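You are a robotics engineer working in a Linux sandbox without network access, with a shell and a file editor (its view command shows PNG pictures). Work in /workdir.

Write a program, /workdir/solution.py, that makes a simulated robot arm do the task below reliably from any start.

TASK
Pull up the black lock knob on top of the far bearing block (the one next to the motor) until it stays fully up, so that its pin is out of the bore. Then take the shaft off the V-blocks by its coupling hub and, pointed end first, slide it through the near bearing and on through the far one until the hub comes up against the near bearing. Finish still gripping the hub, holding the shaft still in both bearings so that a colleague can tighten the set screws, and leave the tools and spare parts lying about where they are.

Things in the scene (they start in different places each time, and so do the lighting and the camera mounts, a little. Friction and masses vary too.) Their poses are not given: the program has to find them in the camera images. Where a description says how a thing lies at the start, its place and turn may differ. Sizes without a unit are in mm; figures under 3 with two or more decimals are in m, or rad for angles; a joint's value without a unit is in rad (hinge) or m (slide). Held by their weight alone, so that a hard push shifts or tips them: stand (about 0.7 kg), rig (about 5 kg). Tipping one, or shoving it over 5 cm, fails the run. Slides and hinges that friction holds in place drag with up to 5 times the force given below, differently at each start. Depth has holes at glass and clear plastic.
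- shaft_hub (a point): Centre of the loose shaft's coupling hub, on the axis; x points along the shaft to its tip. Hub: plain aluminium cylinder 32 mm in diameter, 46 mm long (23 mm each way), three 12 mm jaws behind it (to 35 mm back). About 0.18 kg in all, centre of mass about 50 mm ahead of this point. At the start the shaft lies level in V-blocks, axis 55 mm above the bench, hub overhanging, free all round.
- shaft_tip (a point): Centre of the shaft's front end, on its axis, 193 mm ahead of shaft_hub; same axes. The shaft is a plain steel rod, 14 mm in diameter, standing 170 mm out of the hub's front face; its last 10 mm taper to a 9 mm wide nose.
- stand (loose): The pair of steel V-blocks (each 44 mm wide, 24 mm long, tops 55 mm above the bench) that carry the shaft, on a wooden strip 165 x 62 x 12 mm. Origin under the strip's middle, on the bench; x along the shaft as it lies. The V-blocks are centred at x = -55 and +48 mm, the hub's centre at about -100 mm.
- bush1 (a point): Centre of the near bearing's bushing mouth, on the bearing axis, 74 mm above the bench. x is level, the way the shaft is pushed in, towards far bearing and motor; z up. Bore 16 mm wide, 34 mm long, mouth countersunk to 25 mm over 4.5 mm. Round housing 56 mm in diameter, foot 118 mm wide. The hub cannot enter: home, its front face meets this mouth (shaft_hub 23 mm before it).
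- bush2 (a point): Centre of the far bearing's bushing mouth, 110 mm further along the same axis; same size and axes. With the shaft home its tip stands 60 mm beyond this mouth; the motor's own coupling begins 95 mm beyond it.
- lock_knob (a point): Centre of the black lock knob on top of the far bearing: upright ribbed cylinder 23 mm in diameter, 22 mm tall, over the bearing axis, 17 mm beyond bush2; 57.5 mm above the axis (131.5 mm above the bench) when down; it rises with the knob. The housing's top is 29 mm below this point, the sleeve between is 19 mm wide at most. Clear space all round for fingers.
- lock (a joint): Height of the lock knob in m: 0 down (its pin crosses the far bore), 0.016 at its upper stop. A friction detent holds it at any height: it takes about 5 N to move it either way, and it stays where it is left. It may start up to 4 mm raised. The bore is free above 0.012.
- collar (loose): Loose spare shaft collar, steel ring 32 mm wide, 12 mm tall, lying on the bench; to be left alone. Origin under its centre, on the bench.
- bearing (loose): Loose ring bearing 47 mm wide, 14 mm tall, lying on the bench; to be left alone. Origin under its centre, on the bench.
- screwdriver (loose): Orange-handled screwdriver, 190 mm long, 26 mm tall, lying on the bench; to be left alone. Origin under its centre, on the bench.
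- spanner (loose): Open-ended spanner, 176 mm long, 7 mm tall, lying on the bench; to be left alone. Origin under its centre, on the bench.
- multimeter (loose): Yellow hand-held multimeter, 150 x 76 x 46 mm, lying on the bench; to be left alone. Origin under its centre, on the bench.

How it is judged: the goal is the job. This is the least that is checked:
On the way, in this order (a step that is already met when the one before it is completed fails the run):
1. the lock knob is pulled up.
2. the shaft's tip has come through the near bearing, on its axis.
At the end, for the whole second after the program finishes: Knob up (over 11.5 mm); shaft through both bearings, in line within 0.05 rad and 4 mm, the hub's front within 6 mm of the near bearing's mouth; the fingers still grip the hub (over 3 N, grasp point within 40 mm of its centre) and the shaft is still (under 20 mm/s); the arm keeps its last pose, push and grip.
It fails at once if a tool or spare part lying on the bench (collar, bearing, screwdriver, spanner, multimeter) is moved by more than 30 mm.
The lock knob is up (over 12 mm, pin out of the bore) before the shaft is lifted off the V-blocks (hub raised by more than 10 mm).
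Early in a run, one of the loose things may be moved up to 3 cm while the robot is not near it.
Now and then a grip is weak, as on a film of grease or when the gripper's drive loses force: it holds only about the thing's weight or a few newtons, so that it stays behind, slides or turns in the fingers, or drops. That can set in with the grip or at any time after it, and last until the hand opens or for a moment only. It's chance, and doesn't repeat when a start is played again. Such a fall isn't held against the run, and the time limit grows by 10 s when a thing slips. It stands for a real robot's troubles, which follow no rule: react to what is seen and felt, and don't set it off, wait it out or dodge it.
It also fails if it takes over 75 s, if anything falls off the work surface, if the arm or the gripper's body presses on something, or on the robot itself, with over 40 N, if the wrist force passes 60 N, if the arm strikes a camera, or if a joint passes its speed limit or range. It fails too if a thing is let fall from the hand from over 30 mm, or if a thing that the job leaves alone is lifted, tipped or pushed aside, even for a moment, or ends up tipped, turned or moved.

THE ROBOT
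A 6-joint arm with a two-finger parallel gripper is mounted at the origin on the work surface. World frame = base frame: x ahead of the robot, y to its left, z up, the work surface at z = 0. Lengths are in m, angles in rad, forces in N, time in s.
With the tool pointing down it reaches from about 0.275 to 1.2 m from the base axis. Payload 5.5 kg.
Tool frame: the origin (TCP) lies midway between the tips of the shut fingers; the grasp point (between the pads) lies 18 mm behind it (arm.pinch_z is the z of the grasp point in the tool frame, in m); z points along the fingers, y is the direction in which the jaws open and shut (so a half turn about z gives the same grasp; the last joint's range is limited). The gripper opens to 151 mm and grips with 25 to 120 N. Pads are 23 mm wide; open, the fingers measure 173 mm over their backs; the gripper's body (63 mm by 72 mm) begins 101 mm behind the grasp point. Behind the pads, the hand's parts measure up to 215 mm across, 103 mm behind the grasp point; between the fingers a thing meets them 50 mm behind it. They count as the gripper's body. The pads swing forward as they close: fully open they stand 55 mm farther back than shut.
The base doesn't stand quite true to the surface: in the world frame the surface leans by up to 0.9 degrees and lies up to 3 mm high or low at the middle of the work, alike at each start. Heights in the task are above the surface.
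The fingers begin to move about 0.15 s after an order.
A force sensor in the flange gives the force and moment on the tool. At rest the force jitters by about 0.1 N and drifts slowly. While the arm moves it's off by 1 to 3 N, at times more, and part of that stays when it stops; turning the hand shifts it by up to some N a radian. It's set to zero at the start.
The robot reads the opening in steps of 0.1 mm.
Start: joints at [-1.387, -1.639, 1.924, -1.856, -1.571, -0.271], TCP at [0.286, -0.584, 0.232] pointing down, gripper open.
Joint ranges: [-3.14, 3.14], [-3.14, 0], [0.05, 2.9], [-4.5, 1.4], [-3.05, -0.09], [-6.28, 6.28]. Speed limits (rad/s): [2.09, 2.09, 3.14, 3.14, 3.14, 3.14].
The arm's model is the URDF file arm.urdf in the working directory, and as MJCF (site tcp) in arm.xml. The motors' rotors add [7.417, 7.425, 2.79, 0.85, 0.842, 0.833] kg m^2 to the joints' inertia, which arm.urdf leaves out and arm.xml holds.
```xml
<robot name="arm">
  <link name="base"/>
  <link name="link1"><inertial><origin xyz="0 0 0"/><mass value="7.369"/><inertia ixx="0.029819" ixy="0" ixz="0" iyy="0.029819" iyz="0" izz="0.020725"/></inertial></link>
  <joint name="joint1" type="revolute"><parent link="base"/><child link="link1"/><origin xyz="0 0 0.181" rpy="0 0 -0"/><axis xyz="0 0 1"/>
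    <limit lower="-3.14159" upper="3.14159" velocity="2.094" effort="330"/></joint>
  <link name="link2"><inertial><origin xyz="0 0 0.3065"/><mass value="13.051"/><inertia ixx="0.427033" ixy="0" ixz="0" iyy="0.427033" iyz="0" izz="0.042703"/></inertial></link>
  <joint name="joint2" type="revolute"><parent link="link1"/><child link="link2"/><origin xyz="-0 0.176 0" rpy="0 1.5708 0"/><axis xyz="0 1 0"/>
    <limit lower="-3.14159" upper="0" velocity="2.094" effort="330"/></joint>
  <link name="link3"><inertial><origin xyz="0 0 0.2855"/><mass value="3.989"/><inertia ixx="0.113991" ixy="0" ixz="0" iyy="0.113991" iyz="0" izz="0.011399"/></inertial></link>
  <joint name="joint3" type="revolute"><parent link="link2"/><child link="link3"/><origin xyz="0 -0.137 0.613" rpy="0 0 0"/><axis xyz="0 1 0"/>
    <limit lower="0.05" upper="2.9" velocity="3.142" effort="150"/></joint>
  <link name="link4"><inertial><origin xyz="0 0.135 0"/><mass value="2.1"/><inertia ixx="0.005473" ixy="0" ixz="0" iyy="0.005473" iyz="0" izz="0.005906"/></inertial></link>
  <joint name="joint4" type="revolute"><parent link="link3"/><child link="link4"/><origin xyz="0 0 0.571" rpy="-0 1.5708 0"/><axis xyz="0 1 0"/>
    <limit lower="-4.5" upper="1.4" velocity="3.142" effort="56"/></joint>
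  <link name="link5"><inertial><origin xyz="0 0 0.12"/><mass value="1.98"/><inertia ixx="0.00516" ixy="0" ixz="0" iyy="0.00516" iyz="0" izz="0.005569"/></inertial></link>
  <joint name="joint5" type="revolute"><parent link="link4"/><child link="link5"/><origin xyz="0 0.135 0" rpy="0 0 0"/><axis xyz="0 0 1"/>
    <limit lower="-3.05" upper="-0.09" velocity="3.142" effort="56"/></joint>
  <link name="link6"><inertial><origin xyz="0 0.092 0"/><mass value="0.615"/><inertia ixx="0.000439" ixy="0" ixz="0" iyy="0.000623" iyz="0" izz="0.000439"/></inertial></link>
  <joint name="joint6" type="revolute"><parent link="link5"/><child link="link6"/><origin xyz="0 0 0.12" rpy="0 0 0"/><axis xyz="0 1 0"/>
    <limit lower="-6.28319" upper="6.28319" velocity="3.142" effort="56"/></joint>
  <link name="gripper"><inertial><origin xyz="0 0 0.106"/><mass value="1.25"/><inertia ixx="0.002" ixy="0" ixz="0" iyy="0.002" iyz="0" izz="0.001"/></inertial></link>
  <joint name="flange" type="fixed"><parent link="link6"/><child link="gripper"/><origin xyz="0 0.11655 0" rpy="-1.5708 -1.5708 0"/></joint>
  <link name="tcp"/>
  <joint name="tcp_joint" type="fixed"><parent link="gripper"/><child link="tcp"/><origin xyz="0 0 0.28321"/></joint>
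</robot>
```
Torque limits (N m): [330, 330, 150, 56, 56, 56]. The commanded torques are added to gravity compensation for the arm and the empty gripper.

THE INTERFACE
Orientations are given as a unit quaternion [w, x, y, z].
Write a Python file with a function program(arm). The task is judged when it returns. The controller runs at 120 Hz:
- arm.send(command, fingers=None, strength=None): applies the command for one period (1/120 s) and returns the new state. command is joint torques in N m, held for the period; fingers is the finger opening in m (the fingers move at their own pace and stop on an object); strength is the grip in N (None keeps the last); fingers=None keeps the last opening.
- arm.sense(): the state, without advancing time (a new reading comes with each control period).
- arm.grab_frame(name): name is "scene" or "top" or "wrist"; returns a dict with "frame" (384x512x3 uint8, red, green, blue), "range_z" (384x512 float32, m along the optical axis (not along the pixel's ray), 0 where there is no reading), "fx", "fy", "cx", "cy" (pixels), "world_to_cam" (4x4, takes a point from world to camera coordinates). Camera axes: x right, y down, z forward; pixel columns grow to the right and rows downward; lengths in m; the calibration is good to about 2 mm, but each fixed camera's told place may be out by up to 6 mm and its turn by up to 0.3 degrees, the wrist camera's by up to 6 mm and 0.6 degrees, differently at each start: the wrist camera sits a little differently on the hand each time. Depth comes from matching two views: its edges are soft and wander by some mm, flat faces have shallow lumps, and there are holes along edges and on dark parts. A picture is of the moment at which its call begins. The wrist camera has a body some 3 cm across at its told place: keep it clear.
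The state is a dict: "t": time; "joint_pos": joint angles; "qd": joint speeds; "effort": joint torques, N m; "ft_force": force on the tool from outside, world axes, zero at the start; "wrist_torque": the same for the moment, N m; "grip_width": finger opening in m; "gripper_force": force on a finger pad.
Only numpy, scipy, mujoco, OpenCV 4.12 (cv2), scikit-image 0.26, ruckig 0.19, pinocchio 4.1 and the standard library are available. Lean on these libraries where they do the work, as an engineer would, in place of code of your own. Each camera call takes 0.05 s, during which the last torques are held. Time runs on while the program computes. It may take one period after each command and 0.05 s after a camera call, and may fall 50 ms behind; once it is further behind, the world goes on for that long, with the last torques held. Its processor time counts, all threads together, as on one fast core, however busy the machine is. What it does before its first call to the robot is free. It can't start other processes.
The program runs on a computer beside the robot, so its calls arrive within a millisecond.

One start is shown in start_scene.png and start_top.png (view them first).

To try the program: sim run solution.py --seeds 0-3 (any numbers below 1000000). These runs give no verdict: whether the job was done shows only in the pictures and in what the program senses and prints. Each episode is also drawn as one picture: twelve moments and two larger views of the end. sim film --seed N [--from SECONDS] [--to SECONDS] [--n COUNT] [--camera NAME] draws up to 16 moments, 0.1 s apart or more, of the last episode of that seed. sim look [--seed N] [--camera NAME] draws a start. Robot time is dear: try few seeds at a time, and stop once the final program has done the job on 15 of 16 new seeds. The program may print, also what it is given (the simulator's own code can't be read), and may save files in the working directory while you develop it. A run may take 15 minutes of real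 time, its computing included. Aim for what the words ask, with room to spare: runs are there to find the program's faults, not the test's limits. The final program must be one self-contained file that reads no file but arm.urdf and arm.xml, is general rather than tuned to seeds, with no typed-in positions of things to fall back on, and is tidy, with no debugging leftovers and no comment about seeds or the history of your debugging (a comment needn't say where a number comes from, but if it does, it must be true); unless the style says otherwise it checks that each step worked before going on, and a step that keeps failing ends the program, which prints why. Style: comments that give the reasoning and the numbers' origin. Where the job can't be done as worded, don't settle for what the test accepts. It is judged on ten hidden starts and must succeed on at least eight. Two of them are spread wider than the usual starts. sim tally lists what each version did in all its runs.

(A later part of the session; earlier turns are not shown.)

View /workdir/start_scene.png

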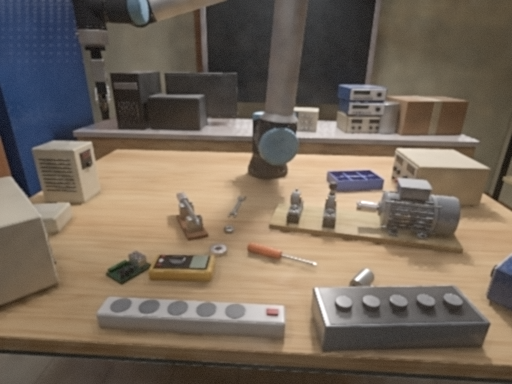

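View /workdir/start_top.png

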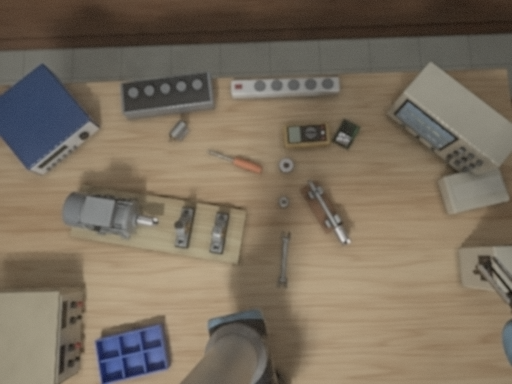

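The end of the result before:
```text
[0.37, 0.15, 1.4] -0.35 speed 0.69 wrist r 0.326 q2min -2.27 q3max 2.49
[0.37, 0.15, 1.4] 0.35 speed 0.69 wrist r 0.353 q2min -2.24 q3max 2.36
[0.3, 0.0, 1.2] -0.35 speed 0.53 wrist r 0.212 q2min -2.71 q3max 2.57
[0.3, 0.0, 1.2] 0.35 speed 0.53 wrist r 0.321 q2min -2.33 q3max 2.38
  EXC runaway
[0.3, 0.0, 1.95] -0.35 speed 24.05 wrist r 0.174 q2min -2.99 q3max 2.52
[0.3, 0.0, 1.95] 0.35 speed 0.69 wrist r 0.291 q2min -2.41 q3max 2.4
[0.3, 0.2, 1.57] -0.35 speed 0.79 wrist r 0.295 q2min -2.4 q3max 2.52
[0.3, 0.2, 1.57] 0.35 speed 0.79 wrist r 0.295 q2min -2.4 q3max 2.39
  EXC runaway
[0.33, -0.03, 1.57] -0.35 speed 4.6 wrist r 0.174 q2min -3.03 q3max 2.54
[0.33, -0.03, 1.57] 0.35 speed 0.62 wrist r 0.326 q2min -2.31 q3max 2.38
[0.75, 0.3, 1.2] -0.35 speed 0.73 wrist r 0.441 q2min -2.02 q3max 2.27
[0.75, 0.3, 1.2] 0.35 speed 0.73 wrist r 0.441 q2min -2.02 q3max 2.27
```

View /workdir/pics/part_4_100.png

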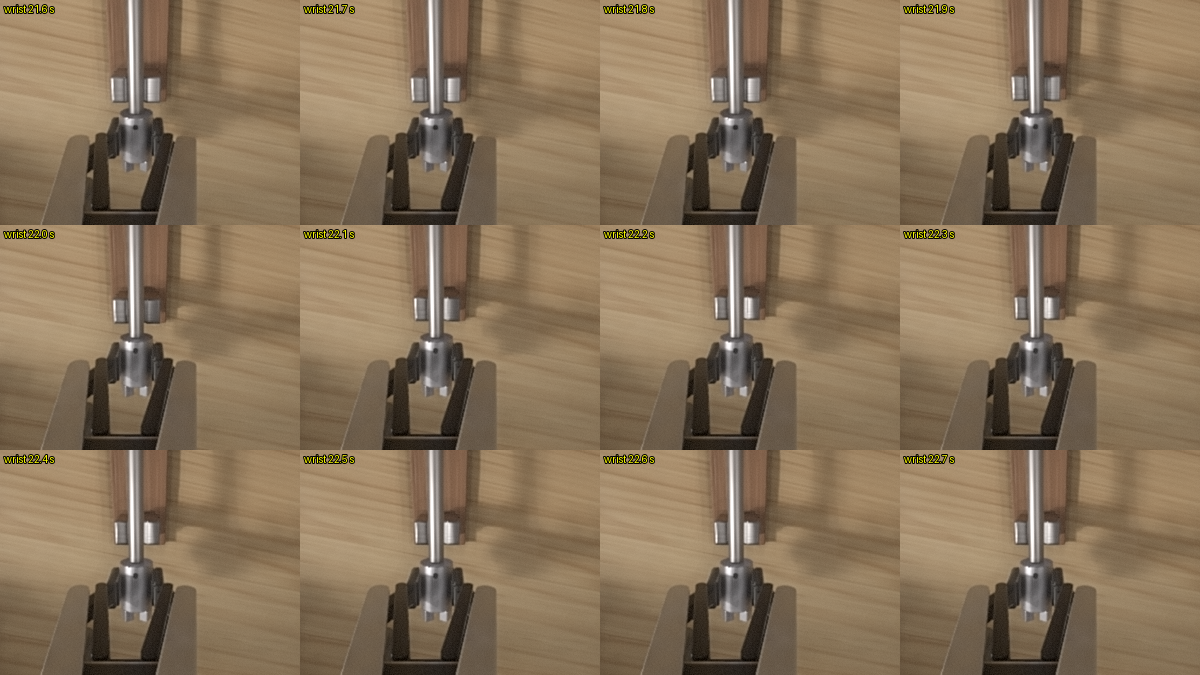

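```bash
cd /workdir; PYTHONPATH=dev python - <<'E'
from ed import *
span("        closest = np.linalg.norm(start","        return self.follow(lambda s: start",'''        # Joint 1 follows the wrist, which it cannot bring nearer than 0.174 m to its axis.
        wrist = np.array([shifted(start + s * change, z=self.WRIST)[:2] for s in np.linspace(0, 1, 9)])
        closest = np.linalg.norm(wrist, axis=1).min()
        if closest < 0.24:
            raise Failure("a move would bring the wrist too close to the arm's own base")
        # Turns count as length too: at full speed 1.35 rad/s of yaw, 0.75 rad/s of pitch
        # (0.4 in slow moves). With 1.1 rad/s about the base, joint 6 stays below 3.14 rad/s.
        length = max(np.linalg.norm(change[:3]), speed * np.linalg.norm(wrist[-1] - wrist[0]) / (1.1 * closest),
                     abs(change[3]) / 3, min(0.6, 2.5 * speed) * abs(change[4]))
''')
rep("    FINGER_FLEX =","    WRIST = 0.382                       # from the grasp point back to joint 5's axis, by the URDF\n    FINGER_FLEX =")
rep('''        angles = ((-np.pi, 0), (-np.pi / 2, -0.35),''','''        # The hand leans away from the base, where the wrist has room.
        lean = np.copysign(0.35, -matrix(rig_pose(self.rig))[:2, 1] @ self.rig[:2])
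        angles = ((-np.pi, 0), (-np.pi / 2, lean),''')
rep('''        # A firmly held shaft measures the same to about 0.5 mm and 0.01 rad.
        return not self.grip_feels_right() or self.has_moved(0.004, 0.025)''','''        # Firmly held, it shifts 0.5 mm and sags 0.015 rad when lifted. At 0.035 rad the
        # tip is 7 mm off, just within the 8 mm that nose and countersink make good.
        return not self.grip_feels_right() or self.has_moved(0.004, 0.035)''')
save()
E
timeout 300 python dev/kin.py | grep ' 0.35 '; rm -f data/r_*; python dev/mk.py; sim run dev/run.py --seeds 2,4; cd dev; cat > t11.py <<'E'
import sys; sys.path.insert(0,'..')
from util import *
import solution as S
for p in sorted(glob.glob('../data/r_*')):
    d=load(p.split('_')[1]+'_'+p.split('_')[2]);A=[]
    V=[x for x in d['F'][1:] if x[3][2,3]>.19][:-2][-4:]
    for t,n,f,h in V:
        v=S.View(f);q=S.fit_plane(v);A.append((v,q,S.fit_rig(v.cloud(q),d['rig'])))
    sp=np.array([l[2] for l in d['L'] if l[0]['gripper_force']>40 and S.local(S.rig_pose(d['rig']),S.apply(np.linalg.inv(l[4]),l[3][:3,3]))[0]>-.19 and l[0]['t']>20])
    print(p,'misfit',S.calibrate(A)[3],'lateral spring max',abs(sp[len(sp)//3:,1:]).max(0))
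E
python t11.py
```

```text
[0.37, 0.15, 1.4] 0.35 speed 0.69 wrist r 0.353 q2min -2.24 q3max 2.36
[0.3, 0.0, 1.2] 0.35 speed 0.53 wrist r 0.321 q2min -2.33 q3max 2.38
[0.3, 0.0, 1.95] 0.35 speed 0.69 wrist r 0.291 q2min -2.41 q3max 2.4
[0.3, 0.2, 1.57] 0.35 speed 0.79 wrist r 0.295 q2min -2.4 q3max 2.39
[0.33, -0.03, 1.57] 0.35 speed 0.62 wrist r 0.326 q2min -2.31 q3max 2.38
[0.75, 0.3, 1.2] 0.35 speed 0.73 wrist r 0.441 q2min -2.02 q3max 2.27
seed 2: ran (33.34 s, 0.35 s of it while the program computed)
  peaks (forces smoothed over 0.04 s; joint_speed as a share of its limit): {'wrist_N': 18.23, 'joint_speed': 0.48}
  printed:
     13.3 s: the knob is 15.7 mm up
     31.7 s: done: the shaft is through both bearings, with at most 0.1 mm seen at the hub
    data/r_27634_572_78.pkl mount [-1.34 -4.54 -1.18  0.31 -3.77 -3.52] plane [ 8.17 -9.87 -7.18] rig [ 571.69   78.37 1403.28   15.68] held [-3.28  0.12 -0.76  0.61  4.97]
seed 4: ran (32.22 s, 0.37 s of it while the program computed)
  peaks (forces smoothed over 0.04 s; joint_speed as a share of its limit): {'wrist_N': 12.03, 'joint_speed': 0.49}
  printed:
     13.4 s: the knob is 16.0 mm up
     30.6 s: done: the shaft is through both bearings, with at most 0.1 mm seen at the hub
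    data/r_27626_551_55.pkl mount [-0.71  2.08 -3.13  3.47  0.07  7.81] plane [ 8.07 -9.89 -7.75] rig [ 551.16   54.66 1403.28   15.96] held [-0.58 -0.2  -0.7   2.27  8.27]
seed 2 drawn, picture: /workdir/pics/film_45_2.png
seed 4 drawn, picture: /workdir/pics/film_45_4.png
2 run
../data/r_27626_551_55.pkl misfit 0.00023518862064893502 lateral spring max [0.2666 0.2353]
../data/r_27634_572_78.pkl misfit 0.00024031562053883349 lateral spring max [0.2664 0.202 ]
```

```bash
cd /workdir; PYTHONPATH=dev python - <<'E'
from ed import *
rep('''        if gap > 0.003 or self.depth(self.shaft_pose()) < HOME_DEPTH - 0.004:''','''        # The fitted pose only vouches for the line: at home it can fall 3 mm short.
        if gap > 0.003 or self.depth(self.shaft_pose()) < HOME_DEPTH - 0.007:''')
save()
E
sed -n 1,345p solution.py; sim run solution.py --seeds 200-207 | grep -v drawn
```

```text
"""Pull up the lock knob, then slide the shaft through both bearings and hold it.

1. The top camera gives the bench plane and rough poses of the rig and the shaft.
2. Four wrist views of the rig are fitted together. That gives the wrist camera's
   true mounting, the bench plane and the bearing axis in one go.
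3. The knob is pulled to its stop, and its height is checked in a new picture.
4. The shaft is gripped, measured in the hand, and watched while it is carried.
5. It is pushed home with a compliant arm, and the result is checked.
A shaft that slips is put down, or found where it fell, and gripped again.

Lengths are in m, angles in rad. Poses are vectors (x, y, z, yaw, pitch) in the
bench frame, whose z is the height above the bench; positive pitch dips the x axis.
The hand's pose is that of its grasp point, with x towards the wrist camera, y across
the jaws and z up the fingers, so a well held shaft has the same pose as the hand.
"""
import itertools

import cv2
import mujoco
import numpy as np
import ruckig
from scipy import ndimage
from scipy.linalg import eigh
from scipy.optimize import least_squares
from scipy.spatial.transform import Rotation

# ---- Sizes from the task description. Along the rig, x = 0 at the near mouth.
AXIS_HEIGHT = 0.074
BEARING_PITCH = 0.110
BORE_LENGTH = 0.034
HOUSING_RADIUS = 0.028
KNOB_X, KNOB_Z = 0.127, 0.1315          # its centre when down
KNOB_RADIUS, KNOB_HALF = 0.0115, 0.011
LOCK_TRAVEL = 0.016
HUB_RADIUS, HUB_HALF = 0.016, 0.023
JAWS_END = 0.035                        # behind the hub's centre
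ROD_RADIUS, TIP_X = 0.007, 0.193
HOME_DEPTH = TIP_X - HUB_HALF           # tip past the near mouth with the hub against it
PAD_HALF = 0.0115
FINGER_REACH = 0.018                    # fingertips beyond the grasp point
INNER_REACH = 0.275                     # from the base axis, with the tool pointing down
FINGER_THICKNESS = 0.011                # (173 mm - 151 mm) / 2
# ---- Read off wrist depth pictures.
HOUSING_HALF = 0.013
BUSH_RADIUS = 0.017


class Failure(Exception):
    """A step cannot be done; the message says why."""


class Setback(Exception):
    """The shaft is not held or placed as planned, so it has to be gripped afresh."""


# =============================================================== geometry

def rigid(rotation, position):
    out = np.eye(4)
    out[:3, :3], out[:3, 3] = rotation, position
    return out


def matrix(pose):
    cy, sy, cp, sp = np.cos(pose[3]), np.sin(pose[3]), np.cos(pose[4]), np.sin(pose[4])
    return rigid([[cy * cp, -sy, cy * sp], [sy * cp, cy, sy * sp], [-sp, 0, cp]], pose[:3])


def pose_of(transform):
    """The inverse of matrix(); any roll about x is dropped."""
    x = transform[:3, 0]
    return np.r_[transform[:3, 3], np.arctan2(x[1], x[0]), -np.arcsin(x[2])]


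def apply(transform, points):
    return np.asarray(points) @ transform[:3, :3].T + transform[:3, 3]


def local(pose, points):
    """The points in the frame of the pose."""
    transform = matrix(pose)
    return (points - transform[:3, 3]) @ transform[:3, :3]


def shifted(pose, x=0.0, y=0.0, z=0.0):
    """The pose moved along its own axes."""
    return np.r_[apply(matrix(pose), [x, y, z]), pose[3:]]


def at_height(pose, z):
    return np.r_[pose[:2], z, pose[3:]]


def wrap(angle):
    return (angle + np.pi) % (2 * np.pi) - np.pi


def bench_frame(plane):
    """Bench-to-world transform for the plane z = a x + b y + c."""
    a, b, c = plane
    return rigid(Rotation.from_rotvec([b, -a, 0]).as_matrix(), [0, 0, c])


def camera_error(error):
    return rigid(Rotation.from_rotvec(error[3:]).as_matrix(), error[:3])


def thin(points, count):
    """At most count of the points, evenly spread through the list."""
    return points[np.linspace(0, len(points) - 1, min(count, len(points))).astype(int)]


# =============================================================== depth pictures

class View:
    """A depth picture as points in the camera's frame."""

    def __init__(self, picture):
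        depth = picture["range_z"]
        # Soft edges leave points in mid-air between a thing and its background. They
        # show as a jump of over 3 % of the range within 3 x 3 pixels.
        box = np.ones((3, 3), np.uint8)
        jump = cv2.dilate(depth, box) - cv2.erode(np.where(depth > 0, depth, np.float32(9)), box)
        v, u = np.nonzero((depth > 0) & (jump < 0.03 * depth))
        z = depth[v, u]
        self.points = np.c_[(u - picture["cx"]) / picture["fx"] * z,
                            (v - picture["cy"]) / picture["fy"] * z, z]
        self.to_world = np.linalg.inv(picture["world_to_cam"])

    def to_bench(self, plane, error):
        return np.linalg.inv(bench_frame(plane)) @ self.to_world @ camera_error(error)

    def cloud(self, plane, error=np.zeros(6)):
        return apply(self.to_bench(plane, error), self.points)


def fit_plane(view):
    """The bench plane as this view sees it. Lean and camera errors keep it within
    30 mm of z = 0; the narrowing gate then sheds the flat things lying on it."""
    points = apply(view.to_world, thin(view.points, 12000))
    points = points[(np.abs(points[:, 2]) < 0.03) & (points[:, 0] > 0.1)]
    if len(points) < 200:
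        raise Failure("the bench is not in the picture")
    rows = np.c_[points[:, :2], np.ones(len(points))]
    plane = np.array([0, 0, np.quantile(points[:, 2], 0.3)])
    for gate in (0.012, 0.008, 0.006, 0.005, 0.004, 0.004):
        near = np.abs(points[:, 2] - rows @ plane) < gate
        plane = np.linalg.lstsq(rows[near], points[near, 2], rcond=None)[0]
    return plane


class HeightMap:
    """Heights above the bench on a grid that covers the arm's reach ahead of it."""
    CELL = 0.004                        # a little over a top-camera pixel on the bench
    CORNER = np.array([-0.3, -1.2])
    SHAPE = (400, 600)
    CEILING = 0.23                      # below the open fingers whenever a map is made

    def __init__(self, points):
        self.grid = np.zeros(self.SHAPE, np.float32)
        self.update(points)

    def update(self, points):
        """Overwrite the cells that these points cover."""
        points = points[(points[:, 2] > -0.02) & (points[:, 2] < self.CEILING)]
        cells = np.round((points[:, :2] - self.CORNER) / self.CELL).astype(int)
        inside = np.all((cells >= 0) & (cells < self.SHAPE), axis=1)
        new = np.full(self.SHAPE, -1, np.float32)
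        np.maximum.at(new.ravel(), cells[inside] @ [self.SHAPE[1], 1], points[inside, 2].astype(np.float32))
        new = np.where(new > -1, new, cv2.morphologyEx(new, cv2.MORPH_CLOSE, np.ones((3, 3), np.uint8)))
        self.grid = np.where(new > -1, np.maximum(new, 0), self.grid)

    def heights(self, points):
        cells = (points[:, :2] - self.CORNER) / self.CELL
        return ndimage.map_coordinates(self.grid, cells.T, order=0)

    def highest(self, pose, xs, ys):
        """The greatest height under a rectangle given in the frame of the pose."""
        x, y = np.meshgrid(*(np.linspace(a, b, 2 + int(abs(b - a) / 0.003)) for a, b in (xs, ys)))
        return self.heights(apply(matrix(pose), np.c_[x.ravel(), y.ravel(), np.zeros(x.size)])).max()

    def search(self, probes, anchor_range, near=None, radius=np.inf, count=1, pitches=(0.0,)):
        """The best matches of a shape, as poses whose z is the height at its origin.

        A probe (x1, y1, x2, y2, low, high) says how much higher one spot of the shape
        is than another. Differences do not care what the shape rests on. The origin is
        tried on each cell within reach of something narrow that stands out by 12 mm."""
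        disc = cv2.getStructuringElement(cv2.MORPH_ELLIPSE, (13, 13))
        proud = cv2.morphologyEx(self.grid, cv2.MORPH_TOPHAT, disc) > 0.012
        cells = np.argwhere(proud & (self.grid > anchor_range[0]) & (self.grid < anchor_range[1]))
        cells = cells[np.linalg.norm(self.CORNER + cells * self.CELL, axis=1) > INNER_REACH]
        if near is not None:
            cells = cells[np.linalg.norm(self.CORNER + cells * self.CELL - near[:2], axis=1) < radius]
        if len(cells) == 0:
            return []
        stride = [self.SHAPE[1], 1]
        anchors, flat = (cells @ stride)[:, None], self.grid.ravel()
        turns = list(itertools.product(np.linspace(-np.pi, np.pi, 120, endpoint=False), pitches))
        costs = []
        for yaw, pitch in turns:
            turn = matrix([0, 0, 0, yaw, pitch])[:2, :2].T / self.CELL
            low, high = (probes[:, 4:].T + (probes[:, 2] - probes[:, 0]) * np.sin(pitch)).astype(np.float32)
            first, second = (flat.take(anchors + np.round(spots @ turn).astype(int) @ stride, mode="clip")
                             for spots in (probes[:, :2], probes[:, 2:4]))
            miss = np.maximum(low - (first - second), (first - second) - high)
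            costs.append(np.clip(miss, 0, 0.008).sum(axis=1))   # capped: a hidden spot costs little
        best_turn, cost = np.argmin(costs, axis=0), np.min(costs, axis=0)
        matches = []
        while len(matches) < count and np.isfinite(cost.min()):
            i = cost.argmin()
            matches.append(np.r_[self.CORNER + cells[i] * self.CELL, flat[anchors[i, 0]], turns[best_turn[i]]])
            cost[np.linalg.norm(cells - cells[i], axis=1) * self.CELL < 0.04] = np.inf
        return matches


# =============================================================== the rig

# In mm from the knob, compared with the board midway between the bearings. In wrist
# pictures the board is 18 mm high, the feet 56 to 64 mm and the motor's coupling 90 mm.
RIG_PROBES = np.array(
    [(x + dx, y, -55, y, 70, 88) for x in (-110, 0) for dx in (-8, 8) for y in (-16, 16)]
    + [(x + dx, y, -55, y, 34, 50) for x in (-110, 0) for dx in (-10, 10) for y in (-50, 50)]
    + [(x + dx, y, -55, y, -20, 8) for x in (-110, 0) for dx in (-30, 30) for y in (-45, 45)]
    + [(x, y, -55, 0, 118, 145) for x, y in ((-6, 0), (6, 0), (0, -6), (0, 6))]
    + [(x, 0, -55, 0, 62, 78) for x in (100, 115)]) / 1000


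def cylinder(along, radial, half_length, radius):
    """Signed distance from a solid cylinder."""
    a, r = np.abs(along) - half_length, radial - radius
    return np.hypot(np.maximum(a, 0), np.maximum(r, 0)) + np.minimum(np.maximum(a, r), 0)


def housing_distance(points):
    """Signed distance, in the rig's frame, from the two housings with their bushes."""
    x, y, z = points.T
    along = x - BORE_LENGTH / 2 - BEARING_PITCH * (x > (BORE_LENGTH + BEARING_PITCH) / 2)
    radial = np.hypot(y, z)
    return np.minimum(cylinder(along, radial, HOUSING_HALF, HOUSING_RADIUS),
                      cylinder(along, radial, BORE_LENGTH / 2, BUSH_RADIUS))


def rig_distance(unknowns, points):
    """Signed distance from housings and knob; unknowns are (x, y, yaw, lock)."""
    inside = local(rig_pose(unknowns), points)
    x, y, z = inside.T
    knob = cylinder(z - (KNOB_Z - AXIS_HEIGHT) - unknowns[3], np.hypot(x - KNOB_X, y), KNOB_HALF, KNOB_RADIUS)
    return np.minimum(housing_distance(inside), knob)


def rig_pose(unknowns):
    return np.array([unknowns[0], unknowns[1], AXIS_HEIGHT, unknowns[2], 0])


def robust_fit(residuals, start):
    """Least squares, reweighted to discount points that are more than a scale off.
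    The scales narrow down to the wrist camera's depth noise, just under 1 mm."""
    unknowns = start
    for scale in (0.003, 0.001):
        weights = 1 / np.hypot(1, residuals(unknowns) / scale)
        # Solved for the step: SciPy sizes its trust region by a start that is not zero.
        unknowns = unknowns + least_squares(lambda step: weights * residuals(unknowns + step),
                                            np.zeros(len(start)), max_nfev=3).x
    return unknowns


def spot_rig(heights, near=None, radius=np.inf):
    """Rough (x, y, yaw, lock) of the rig in a height map."""
    top = KNOB_Z + KNOB_HALF
    matches = heights.search(RIG_PROBES, (top - 0.010, top + LOCK_TRAVEL + 0.010), near, radius)
    if not matches:
        raise Failure("the lock knob is not to be seen")
    x, y, z, yaw, _ = shifted(matches[0], x=-KNOB_X)
    return np.array([x, y, yaw, z - top])


def fit_rig(points, rough):
    """Fit (x, y, yaw, lock) to a wrist cloud."""
    # The rig may have been moved by 30 mm, and two cameras may disagree by 25 mm.
    unknowns = spot_rig(HeightMap(points), shifted(rig_pose(rough), x=KNOB_X), 0.06)
    points = points[points[:, 2] > AXIS_HEIGHT + 0.003]     # clear of the feet
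    for gate in (0.008, 0.003):
        near = points[np.abs(rig_distance(unknowns, points)) < gate]
        if len(near) < 300:
            raise Failure("the wrist camera does not see the bearings")
        chosen = thin(near, 1500)
        unknowns = robust_fit(lambda u: rig_distance(u, chosen), unknowns)
    return unknowns


def calibrate(sightings):
    """Camera mounting error, bench plane, rig and worst misfit from several wrist views.

    A sighting is a view with the plane and the rig fitted to it alone. A mounting error
    turns with the hand while the scene does not, which tells the two apart."""
    # Marks in the rig's frame: the two bearings, and the bench out to the picture's edges.
    bearings = np.array([[0, 0, 0], [KNOB_X, 0, 0]])
    bench = np.array([[x, y, -AXIS_HEIGHT] for x in (-0.08, 0.22) for y in (-0.15, 0.15)])
    in_camera = [apply(np.linalg.inv(view.to_bench(plane, np.zeros(6))) @ matrix(rig_pose(rig)), np.r_[bearings, bench])
                 for view, plane, rig in sightings]

    def residuals(u):
        out = []
        for (view, _, _), marks in zip(sightings, in_camera):
            marks = local(rig_pose(u[9:]), apply(view.to_bench(u[6:9], u[:6]), marks))
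            out += [(marks[:2] - bearings)[:, :2].ravel(), marks[2:, 2] + AXIS_HEIGHT]
        return np.concatenate(out)

    _, plane, rig = sightings[-1]
    fit = least_squares(residuals, np.r_[np.zeros(6), plane, rig[:3]], method="lm")
    return fit.x[:6], fit.x[6:9], np.r_[fit.x[9:], rig[3]], np.abs(fit.fun).max()


# =============================================================== the shaft

# In mm from the hub's centre: a thin ridge, led by a wide one that is 9 mm higher and
# ends behind the jaws. That end tells it from the screwdriver with its long handle.
SHAFT_PROBES = np.array(
    [(x, 0, x, y, 6, 150) for x in range(40, 181, 20) for y in (-18, 18)]
    + [(x, 0, x + 30, 0, -10, 10) for x in range(35, 156, 30)]
    + [(x, 0, x, y, 16, 150) for x in (-15, 12) for y in (-28, 28)]
    + [(x, 0, x, y, -3, 7) for x in (-15, 12) for y in (-8, 8)]
    + [(x, 0, 34, 0, 5, 15) for x in (0, 8, 16)]
    + [(-15, 0, x, 0, 14, 150) for x in (-48, -56, -64)]
    + [(178, 0, 210, 0, 5, 150)]) / 1000


def shaft_distance(pose, points):
    """Signed distance from the shaft; the jaws count as more hub."""
    x, y, z = local(pose, points).T
    radial = np.hypot(y, z)
    hub = cylinder(x - (HUB_HALF - JAWS_END) / 2, radial, (HUB_HALF + JAWS_END) / 2, HUB_RADIUS)
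    return np.minimum(hub, cylinder(x - TIP_X / 2, radial, TIP_X / 2, ROD_RADIUS))


def spot_shaft(heights, near=None, radius=np.inf, count=1):
    """Rough poses of the shaft in a height map, the likeliest first. A search near some
    place allows for a shaft that has slipped and lies propped on something; otherwise
    it is level on the V-blocks, with the hub's top 71 mm high."""
    if near is None:
        hub_top, pitches = (0.060, 0.085), (0.0,)
    else:
        hub_top, pitches = (0.024, 0.13), (-0.3, -0.12, 0.05, 0.22, 0.4)
    poses = []
    for match in heights.search(SHAFT_PROBES, hub_top, near, radius, count, pitches):
seed 200: ran (38.58 s, 0.05 s of it while the program computed)
  peaks (forces smoothed over 0.04 s; joint_speed as a share of its limit): {'wrist_N': 18.68, 'joint_speed': 0.52}
  printed:
     13.5 s: the knob is 15.8 mm up
     18.9 s: the shaft is badly held; letting go to grip again
     37.3 s: done: the shaft is through both bearings, with at most 0.1 mm seen at the hub
seed 201: ran (34.85 s, 0.1 s of it while the program computed)
  peaks (forces smoothed over 0.04 s; joint_speed as a share of its limit): {'wrist_N': 18.54, 'joint_speed': 0.66}
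  printed:
      7.1 s: the views of the rig do not agree; taking the oldest again
     16.4 s: the knob is 15.7 mm up
     33.5 s: done: the shaft is through both bearings, with at most 0.1 mm seen at the hub
seed 202: ran (34.76 s, 0.1 s of it while the program computed)
  peaks (forces smoothed over 0.04 s; joint_speed as a share of its limit): {'wrist_N': 17.88, 'joint_speed': 0.68}
  printed:
      7.1 s: the views of the rig do not agree; taking the oldest again
     16.6 s: the knob is 15.3 mm up
     33.5 s: done: the shaft is through both bearings, with at most 0.1 mm seen at the hub
seed 203: ran (31.38 s)
  peaks (forces smoothed over 0.04 s; joint_speed as a share of its limit): {'wrist_N': 17.87, 'joint_speed': 0.47}
  printed:
     13.1 s: the knob is 15.5 mm up
     30.1 s: done: the shaft is through both bearings, with at most 0.1 mm seen at the hub
seed 204: ran (32.78 s)
  peaks (forces smoothed over 0.04 s; joint_speed as a share of its limit): {'wrist_N': 18.18, 'joint_speed': 0.5}
  printed:
     13.8 s: the knob is 16.3 mm up
     31.5 s: done: the shaft is through both bearings, with at most 0.1 mm seen at the hub
seed 205: ran (31.33 s, 0.05 s of it while the program computed)
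  peaks (forces smoothed over 0.04 s; joint_speed as a share of its limit): {'wrist_N': 12.69, 'joint_speed': 0.51}
  printed:
     13.1 s: the knob is 16.1 mm up
     30.0 s: done: the shaft is through both bearings, with at most 0.1 mm seen at the hub
seed 206: ran (30.82 s, 0.05 s of it while the program computed)
  peaks (forces smoothed over 0.04 s; joint_speed as a share of its limit): {'wrist_N': 18.7, 'joint_speed': 0.55}
  printed:
     13.7 s: the knob is 16.0 mm up
     29.5 s: done: the shaft is through both bearings, with at most 0.1 mm seen at the hub
seed 207: ran (32.62 s)
  peaks (forces smoothed over 0.04 s; joint_speed as a share of its limit): {'wrist_N': 15.99, 'joint_speed': 0.48}
  printed:
     13.5 s: the knob is 16.0 mm up
     31.3 s: done: the shaft is through both bearings, with at most 0.1 mm seen at the hub
8 run
```

```bash
cd /workdir; python dev/ends.py 200 207; cp m.png a1.png; cp m2.png a2.png; sim run solution.py --seeds 208-215 | grep -v drawn; python dev/ends.py 208 215; sim tally solution.py | tail -30
```

View /workdir/a1.png

View /workdir/a2.png

View /workdir/m.png

View /workdir/m2.png

```text
seed 208: ran (31.25 s, 0.05 s of it while the program computed)
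  peaks (forces smoothed over 0.04 s; joint_speed as a share of its limit): {'wrist_N': 18.18, 'joint_speed': 0.53}
  printed:
     13.7 s: the knob is 16.0 mm up
     29.9 s: done: the shaft is through both bearings, with at most 0.1 mm seen at the hub
seed 209: ran (34.82 s, 0.05 s of it while the program computed)
  peaks (forces smoothed over 0.04 s; joint_speed as a share of its limit): {'wrist_N': 13.0, 'joint_speed': 0.68}
  printed:
      7.5 s: the views of the rig do not agree; taking the oldest again
     16.5 s: the knob is 15.6 mm up
     33.5 s: done: the shaft is through both bearings, with at most 0.2 mm seen at the hub
seed 210: ran (31.31 s, 0.05 s of it while the program computed)
  peaks (forces smoothed over 0.04 s; joint_speed as a share of its limit): {'wrist_N': 18.75, 'joint_speed': 0.46}
  printed:
     13.6 s: the knob is 15.8 mm up
     30.0 s: done: the shaft is through both bearings, with at most 0.1 mm seen at the hub
seed 211: ran (31.87 s, 0.05 s of it while the program computed)
  peaks (forces smoothed over 0.04 s; joint_speed as a share of its limit): {'wrist_N': 18.01, 'joint_speed': 0.54}
  printed:
     13.8 s: the knob is 15.9 mm up
     30.6 s: done: the shaft is through both bearings, with at most 0.1 mm seen at the hub
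seed 212: ran (42.63 s, 0.05 s of it while the program computed)
  peaks (forces smoothed over 0.04 s; joint_speed as a share of its limit): {'wrist_N': 18.53, 'joint_speed': 0.64}
  printed:
      7.2 s: the views of the rig do not agree; taking the oldest again
     16.5 s: the knob is 16.1 mm up
     22.3 s: the shaft slips in the hand, or does not enter the bore; letting go to grip again
     41.3 s: done: the shaft is through both bearings, with at most 0.1 mm seen at the hub
seed 213: ran (32.37 s, 0.05 s of it while the program computed)
  peaks (forces smoothed over 0.04 s; joint_speed as a share of its limit): {'wrist_N': 15.6, 'joint_speed': 0.51}
  printed:
     13.8 s: the knob is 16.2 mm up
     31.1 s: done: the shaft is through both bearings, with at most 0.2 mm seen at the hub
seed 214: ran (40.97 s, 0.05 s of it while the program computed)
  peaks (forces smoothed over 0.04 s; joint_speed as a share of its limit): {'wrist_N': 17.87, 'joint_speed': 0.46}
  printed:
     13.4 s: the knob is 15.6 mm up
     20.0 s: the shaft slips in the hand, or does not enter the bore; letting go to grip again
     39.7 s: done: the shaft is through both bearings, with at most 0.1 mm seen at the hub
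seed 215: ran (31.14 s, 0.05 s of it while the program computed)
  peaks (forces smoothed over 0.04 s; joint_speed as a share of its limit): {'wrist_N': 14.97, 'joint_speed': 0.49}
  printed:
     13.4 s: the knob is 16.4 mm up
     29.8 s: done: the shaft is through both bearings, with at most 0.1 mm seen at the hub
8 run
versions 1-1: 3 runs
version 2, dev/cap1.py: 2 runs, on seeds 0-1; peak wrist force 0 N, highest fall 0 mm, largest shift of a thing to be left alone 0 mm
version 3, dev/cap1.py: 2 runs, on seeds 0-1; peak wrist force 2 N, highest fall 0 mm, largest shift of a thing to be left alone 0 mm
version 4, dev/run.py: 2 runs, on seeds 0-1; peak wrist force 8 N, highest fall 0 mm, largest shift of a thing to be left alone 0 mm
version 5, dev/run.py: 2 runs, on seeds 0-1; peak wrist force 20 N, highest fall 0 mm, largest shift of a thing to be left alone 0 mm
version 6, dev/run.py: 6 runs, on seeds 2-7; peak wrist force 19 N, highest fall 0 mm, largest shift of a thing to be left alone 0 mm
version 7, dev/run.py: 4 runs, on seeds 2-5; peak wrist force 51 N, highest fall 47 mm, largest shift of a thing to be left alone 3 mm
version 8, dev/run.py: 6 runs, on seeds 0-2,5-7; peak wrist force 71 N, highest fall 46 mm, largest shift of a thing to be left alone 5 mm
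version 9, dev/run.py: 4 runs, on seeds 2-4,7; peak wrist force 41 N, highest fall 32 mm, largest shift of a thing to be left alone 11 mm
version 10, dev/run.py: 4 runs, on seeds 1-3,7; peak wrist force 22 N, highest fall 48 mm, largest shift of a thing to be left alone 5 mm
version 11, solution.py: 8 runs, on seeds 100-107; peak wrist force 18 N, highest fall 0 mm, largest shift of a thing to be left alone 0 mm
version 12, dev/run.py: 2 runs, on seeds 2,4; peak wrist force 18 N, highest fall 0 mm, largest shift of a thing to be left alone 0 mm
version 13, solution.py as it stands: 16 runs, on seeds 200-215; peak wrist force 19 N, highest fall 0 mm, largest shift of a thing to be left alone 1 mm
```

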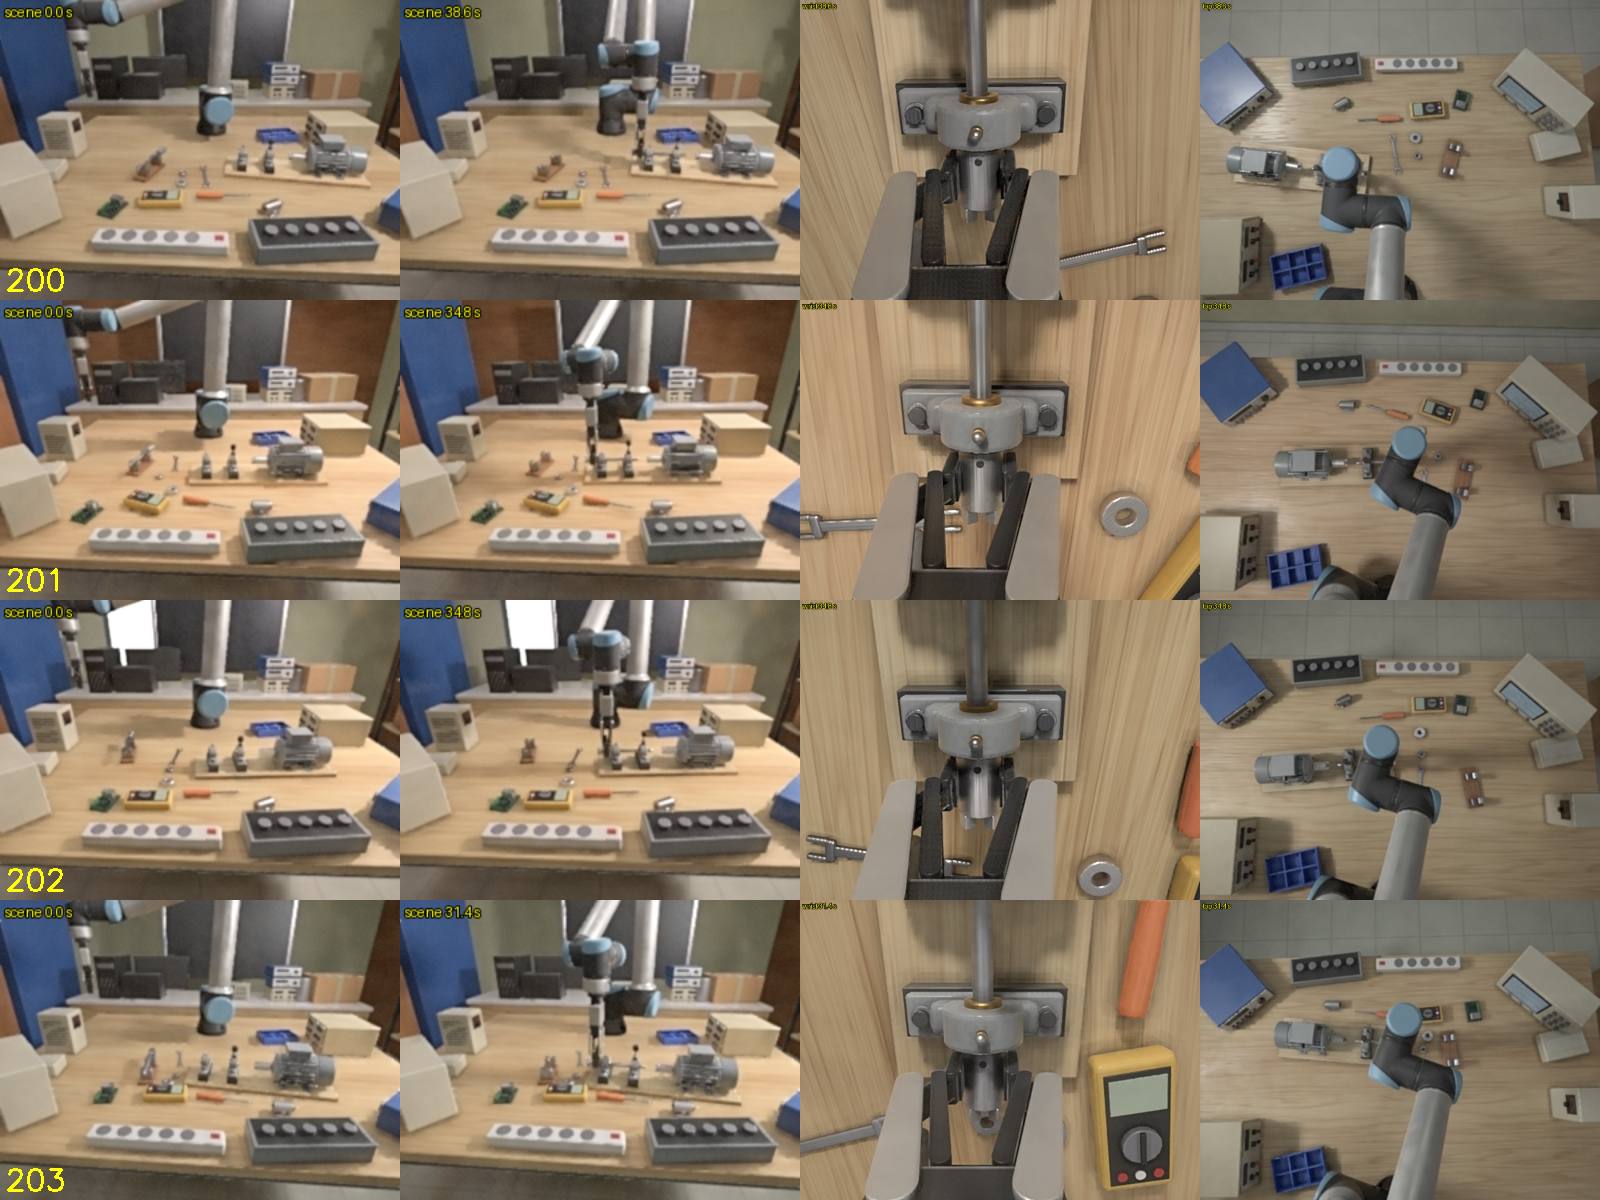

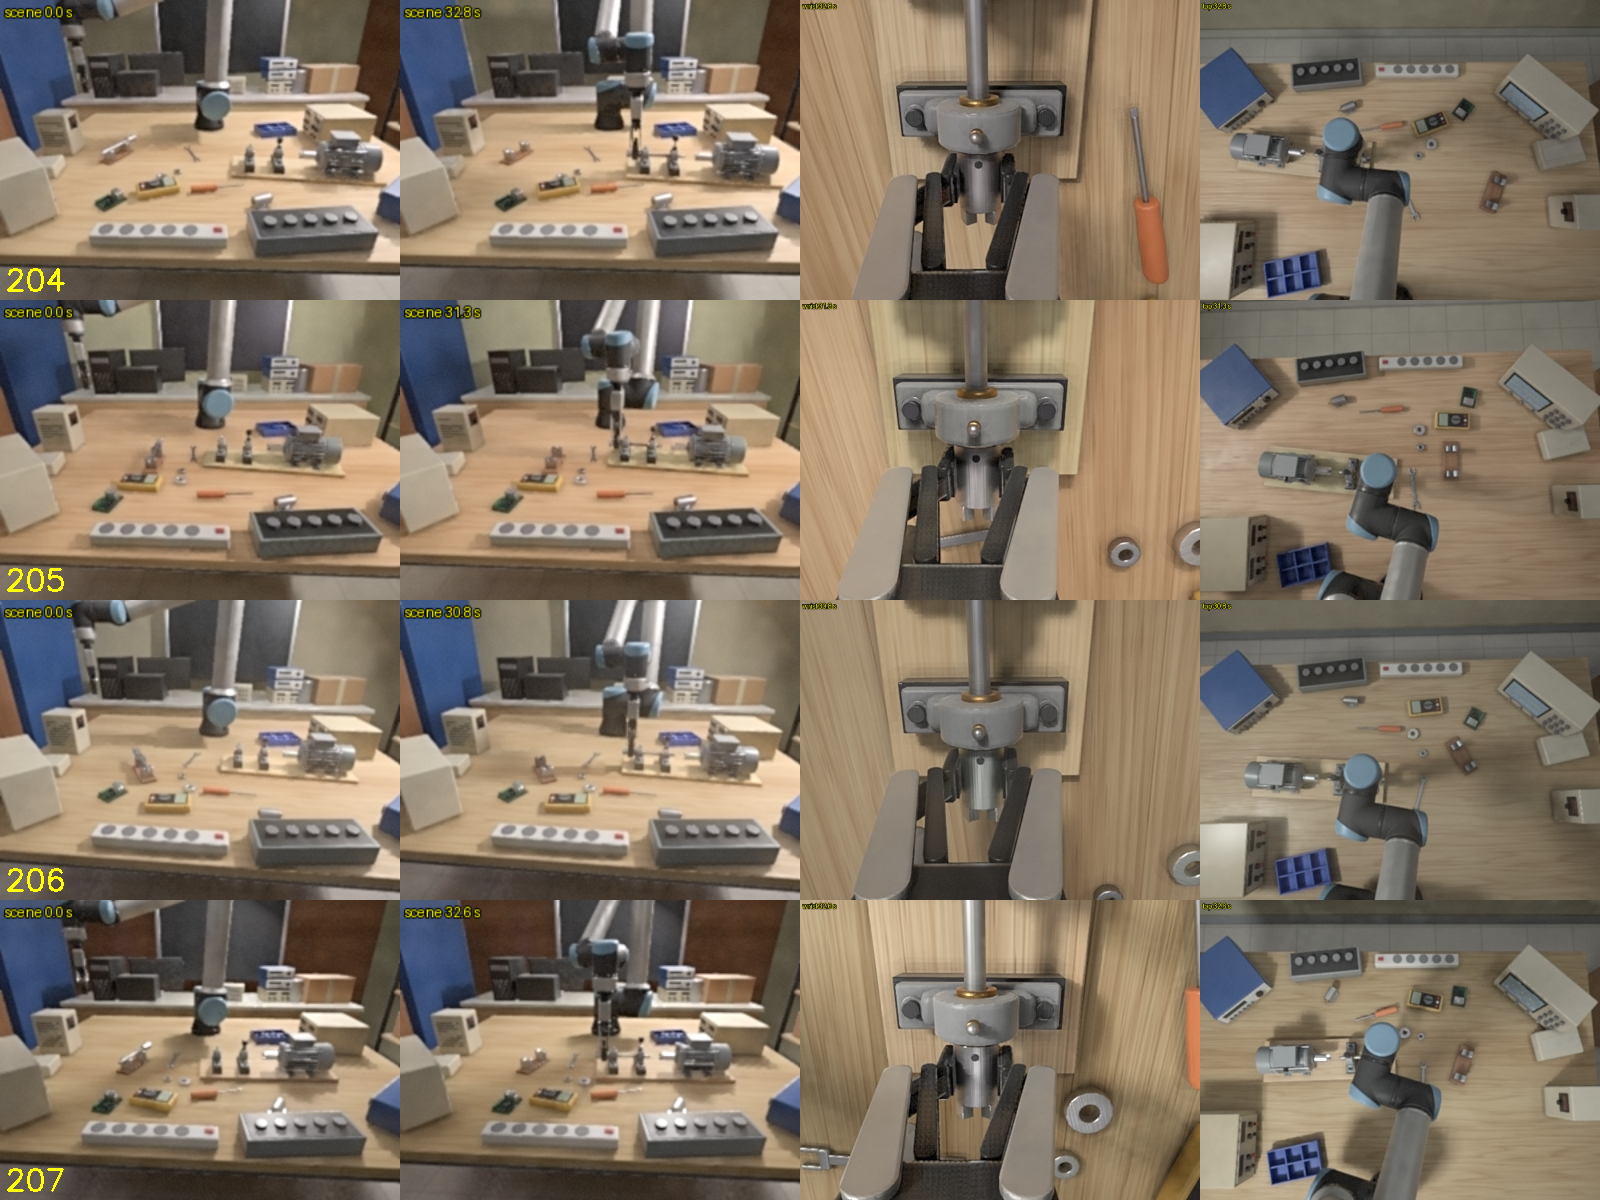

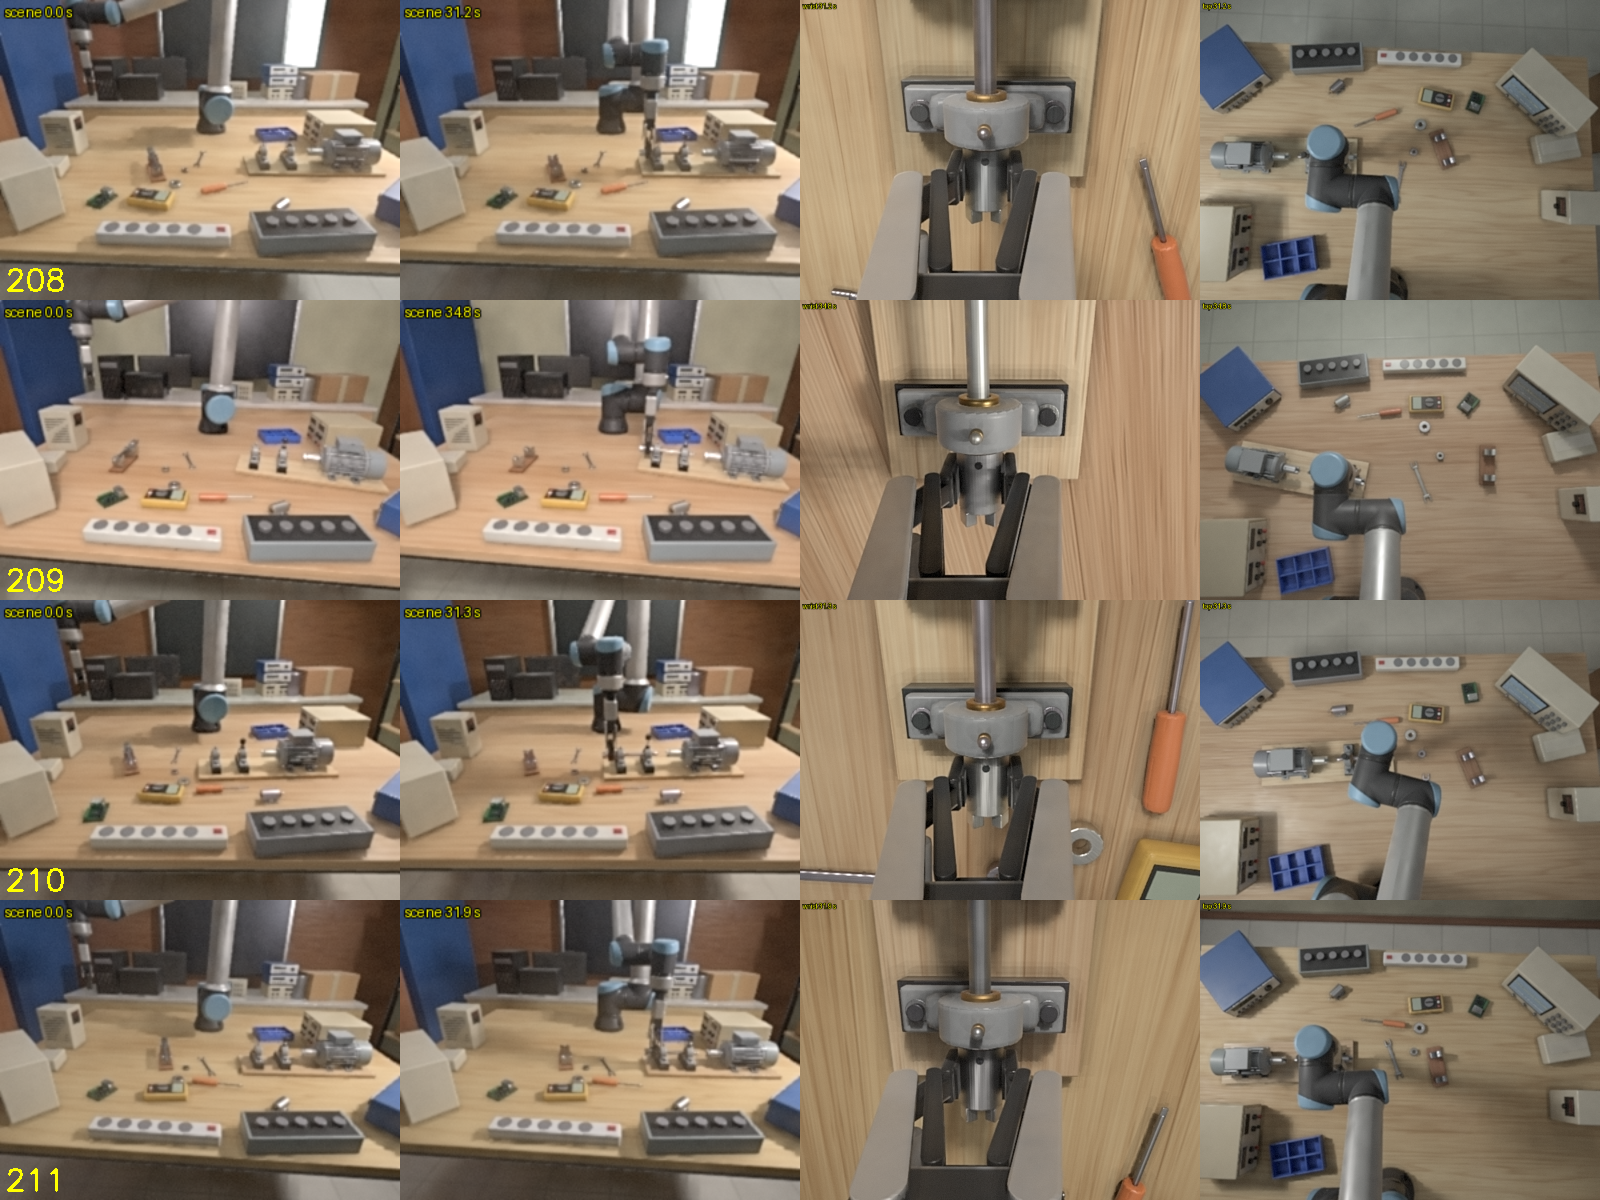

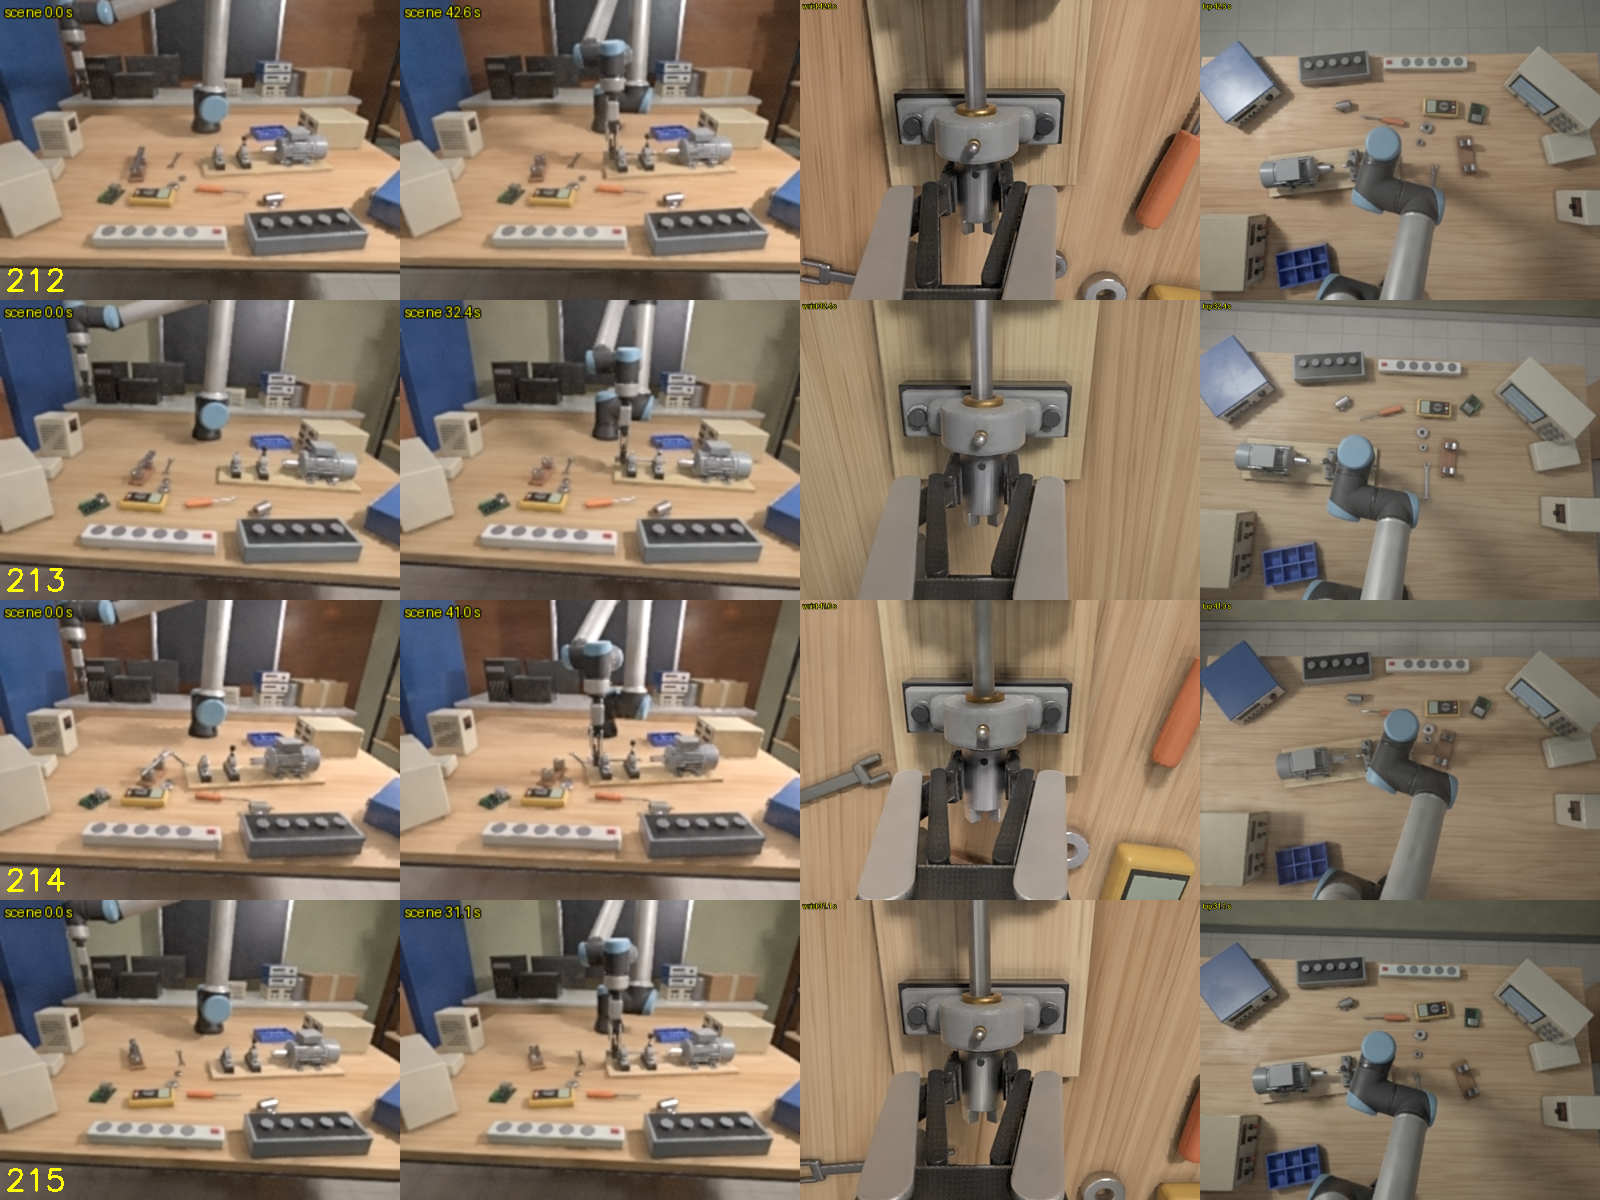

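```bash
cd /workdir; rm -rf data m.png m2.png m3.png a1.png a2.png __pycache__ dev/__pycache__ MUJOCO_LOG.TXT; grep -n -i "seed\|pickle\|open(" solution.py; ls; sim tally solution.py | tail -1
```

```text
arm.urdf
arm.xml
dev
pics
solution.py
start_scene.png
start_top.png
version 13, solution.py as it stands: 16 runs, on seeds 200-215; peak wrist force 19 N, highest fall 0 mm, largest shift of a thing to be left alone 1 mm
```

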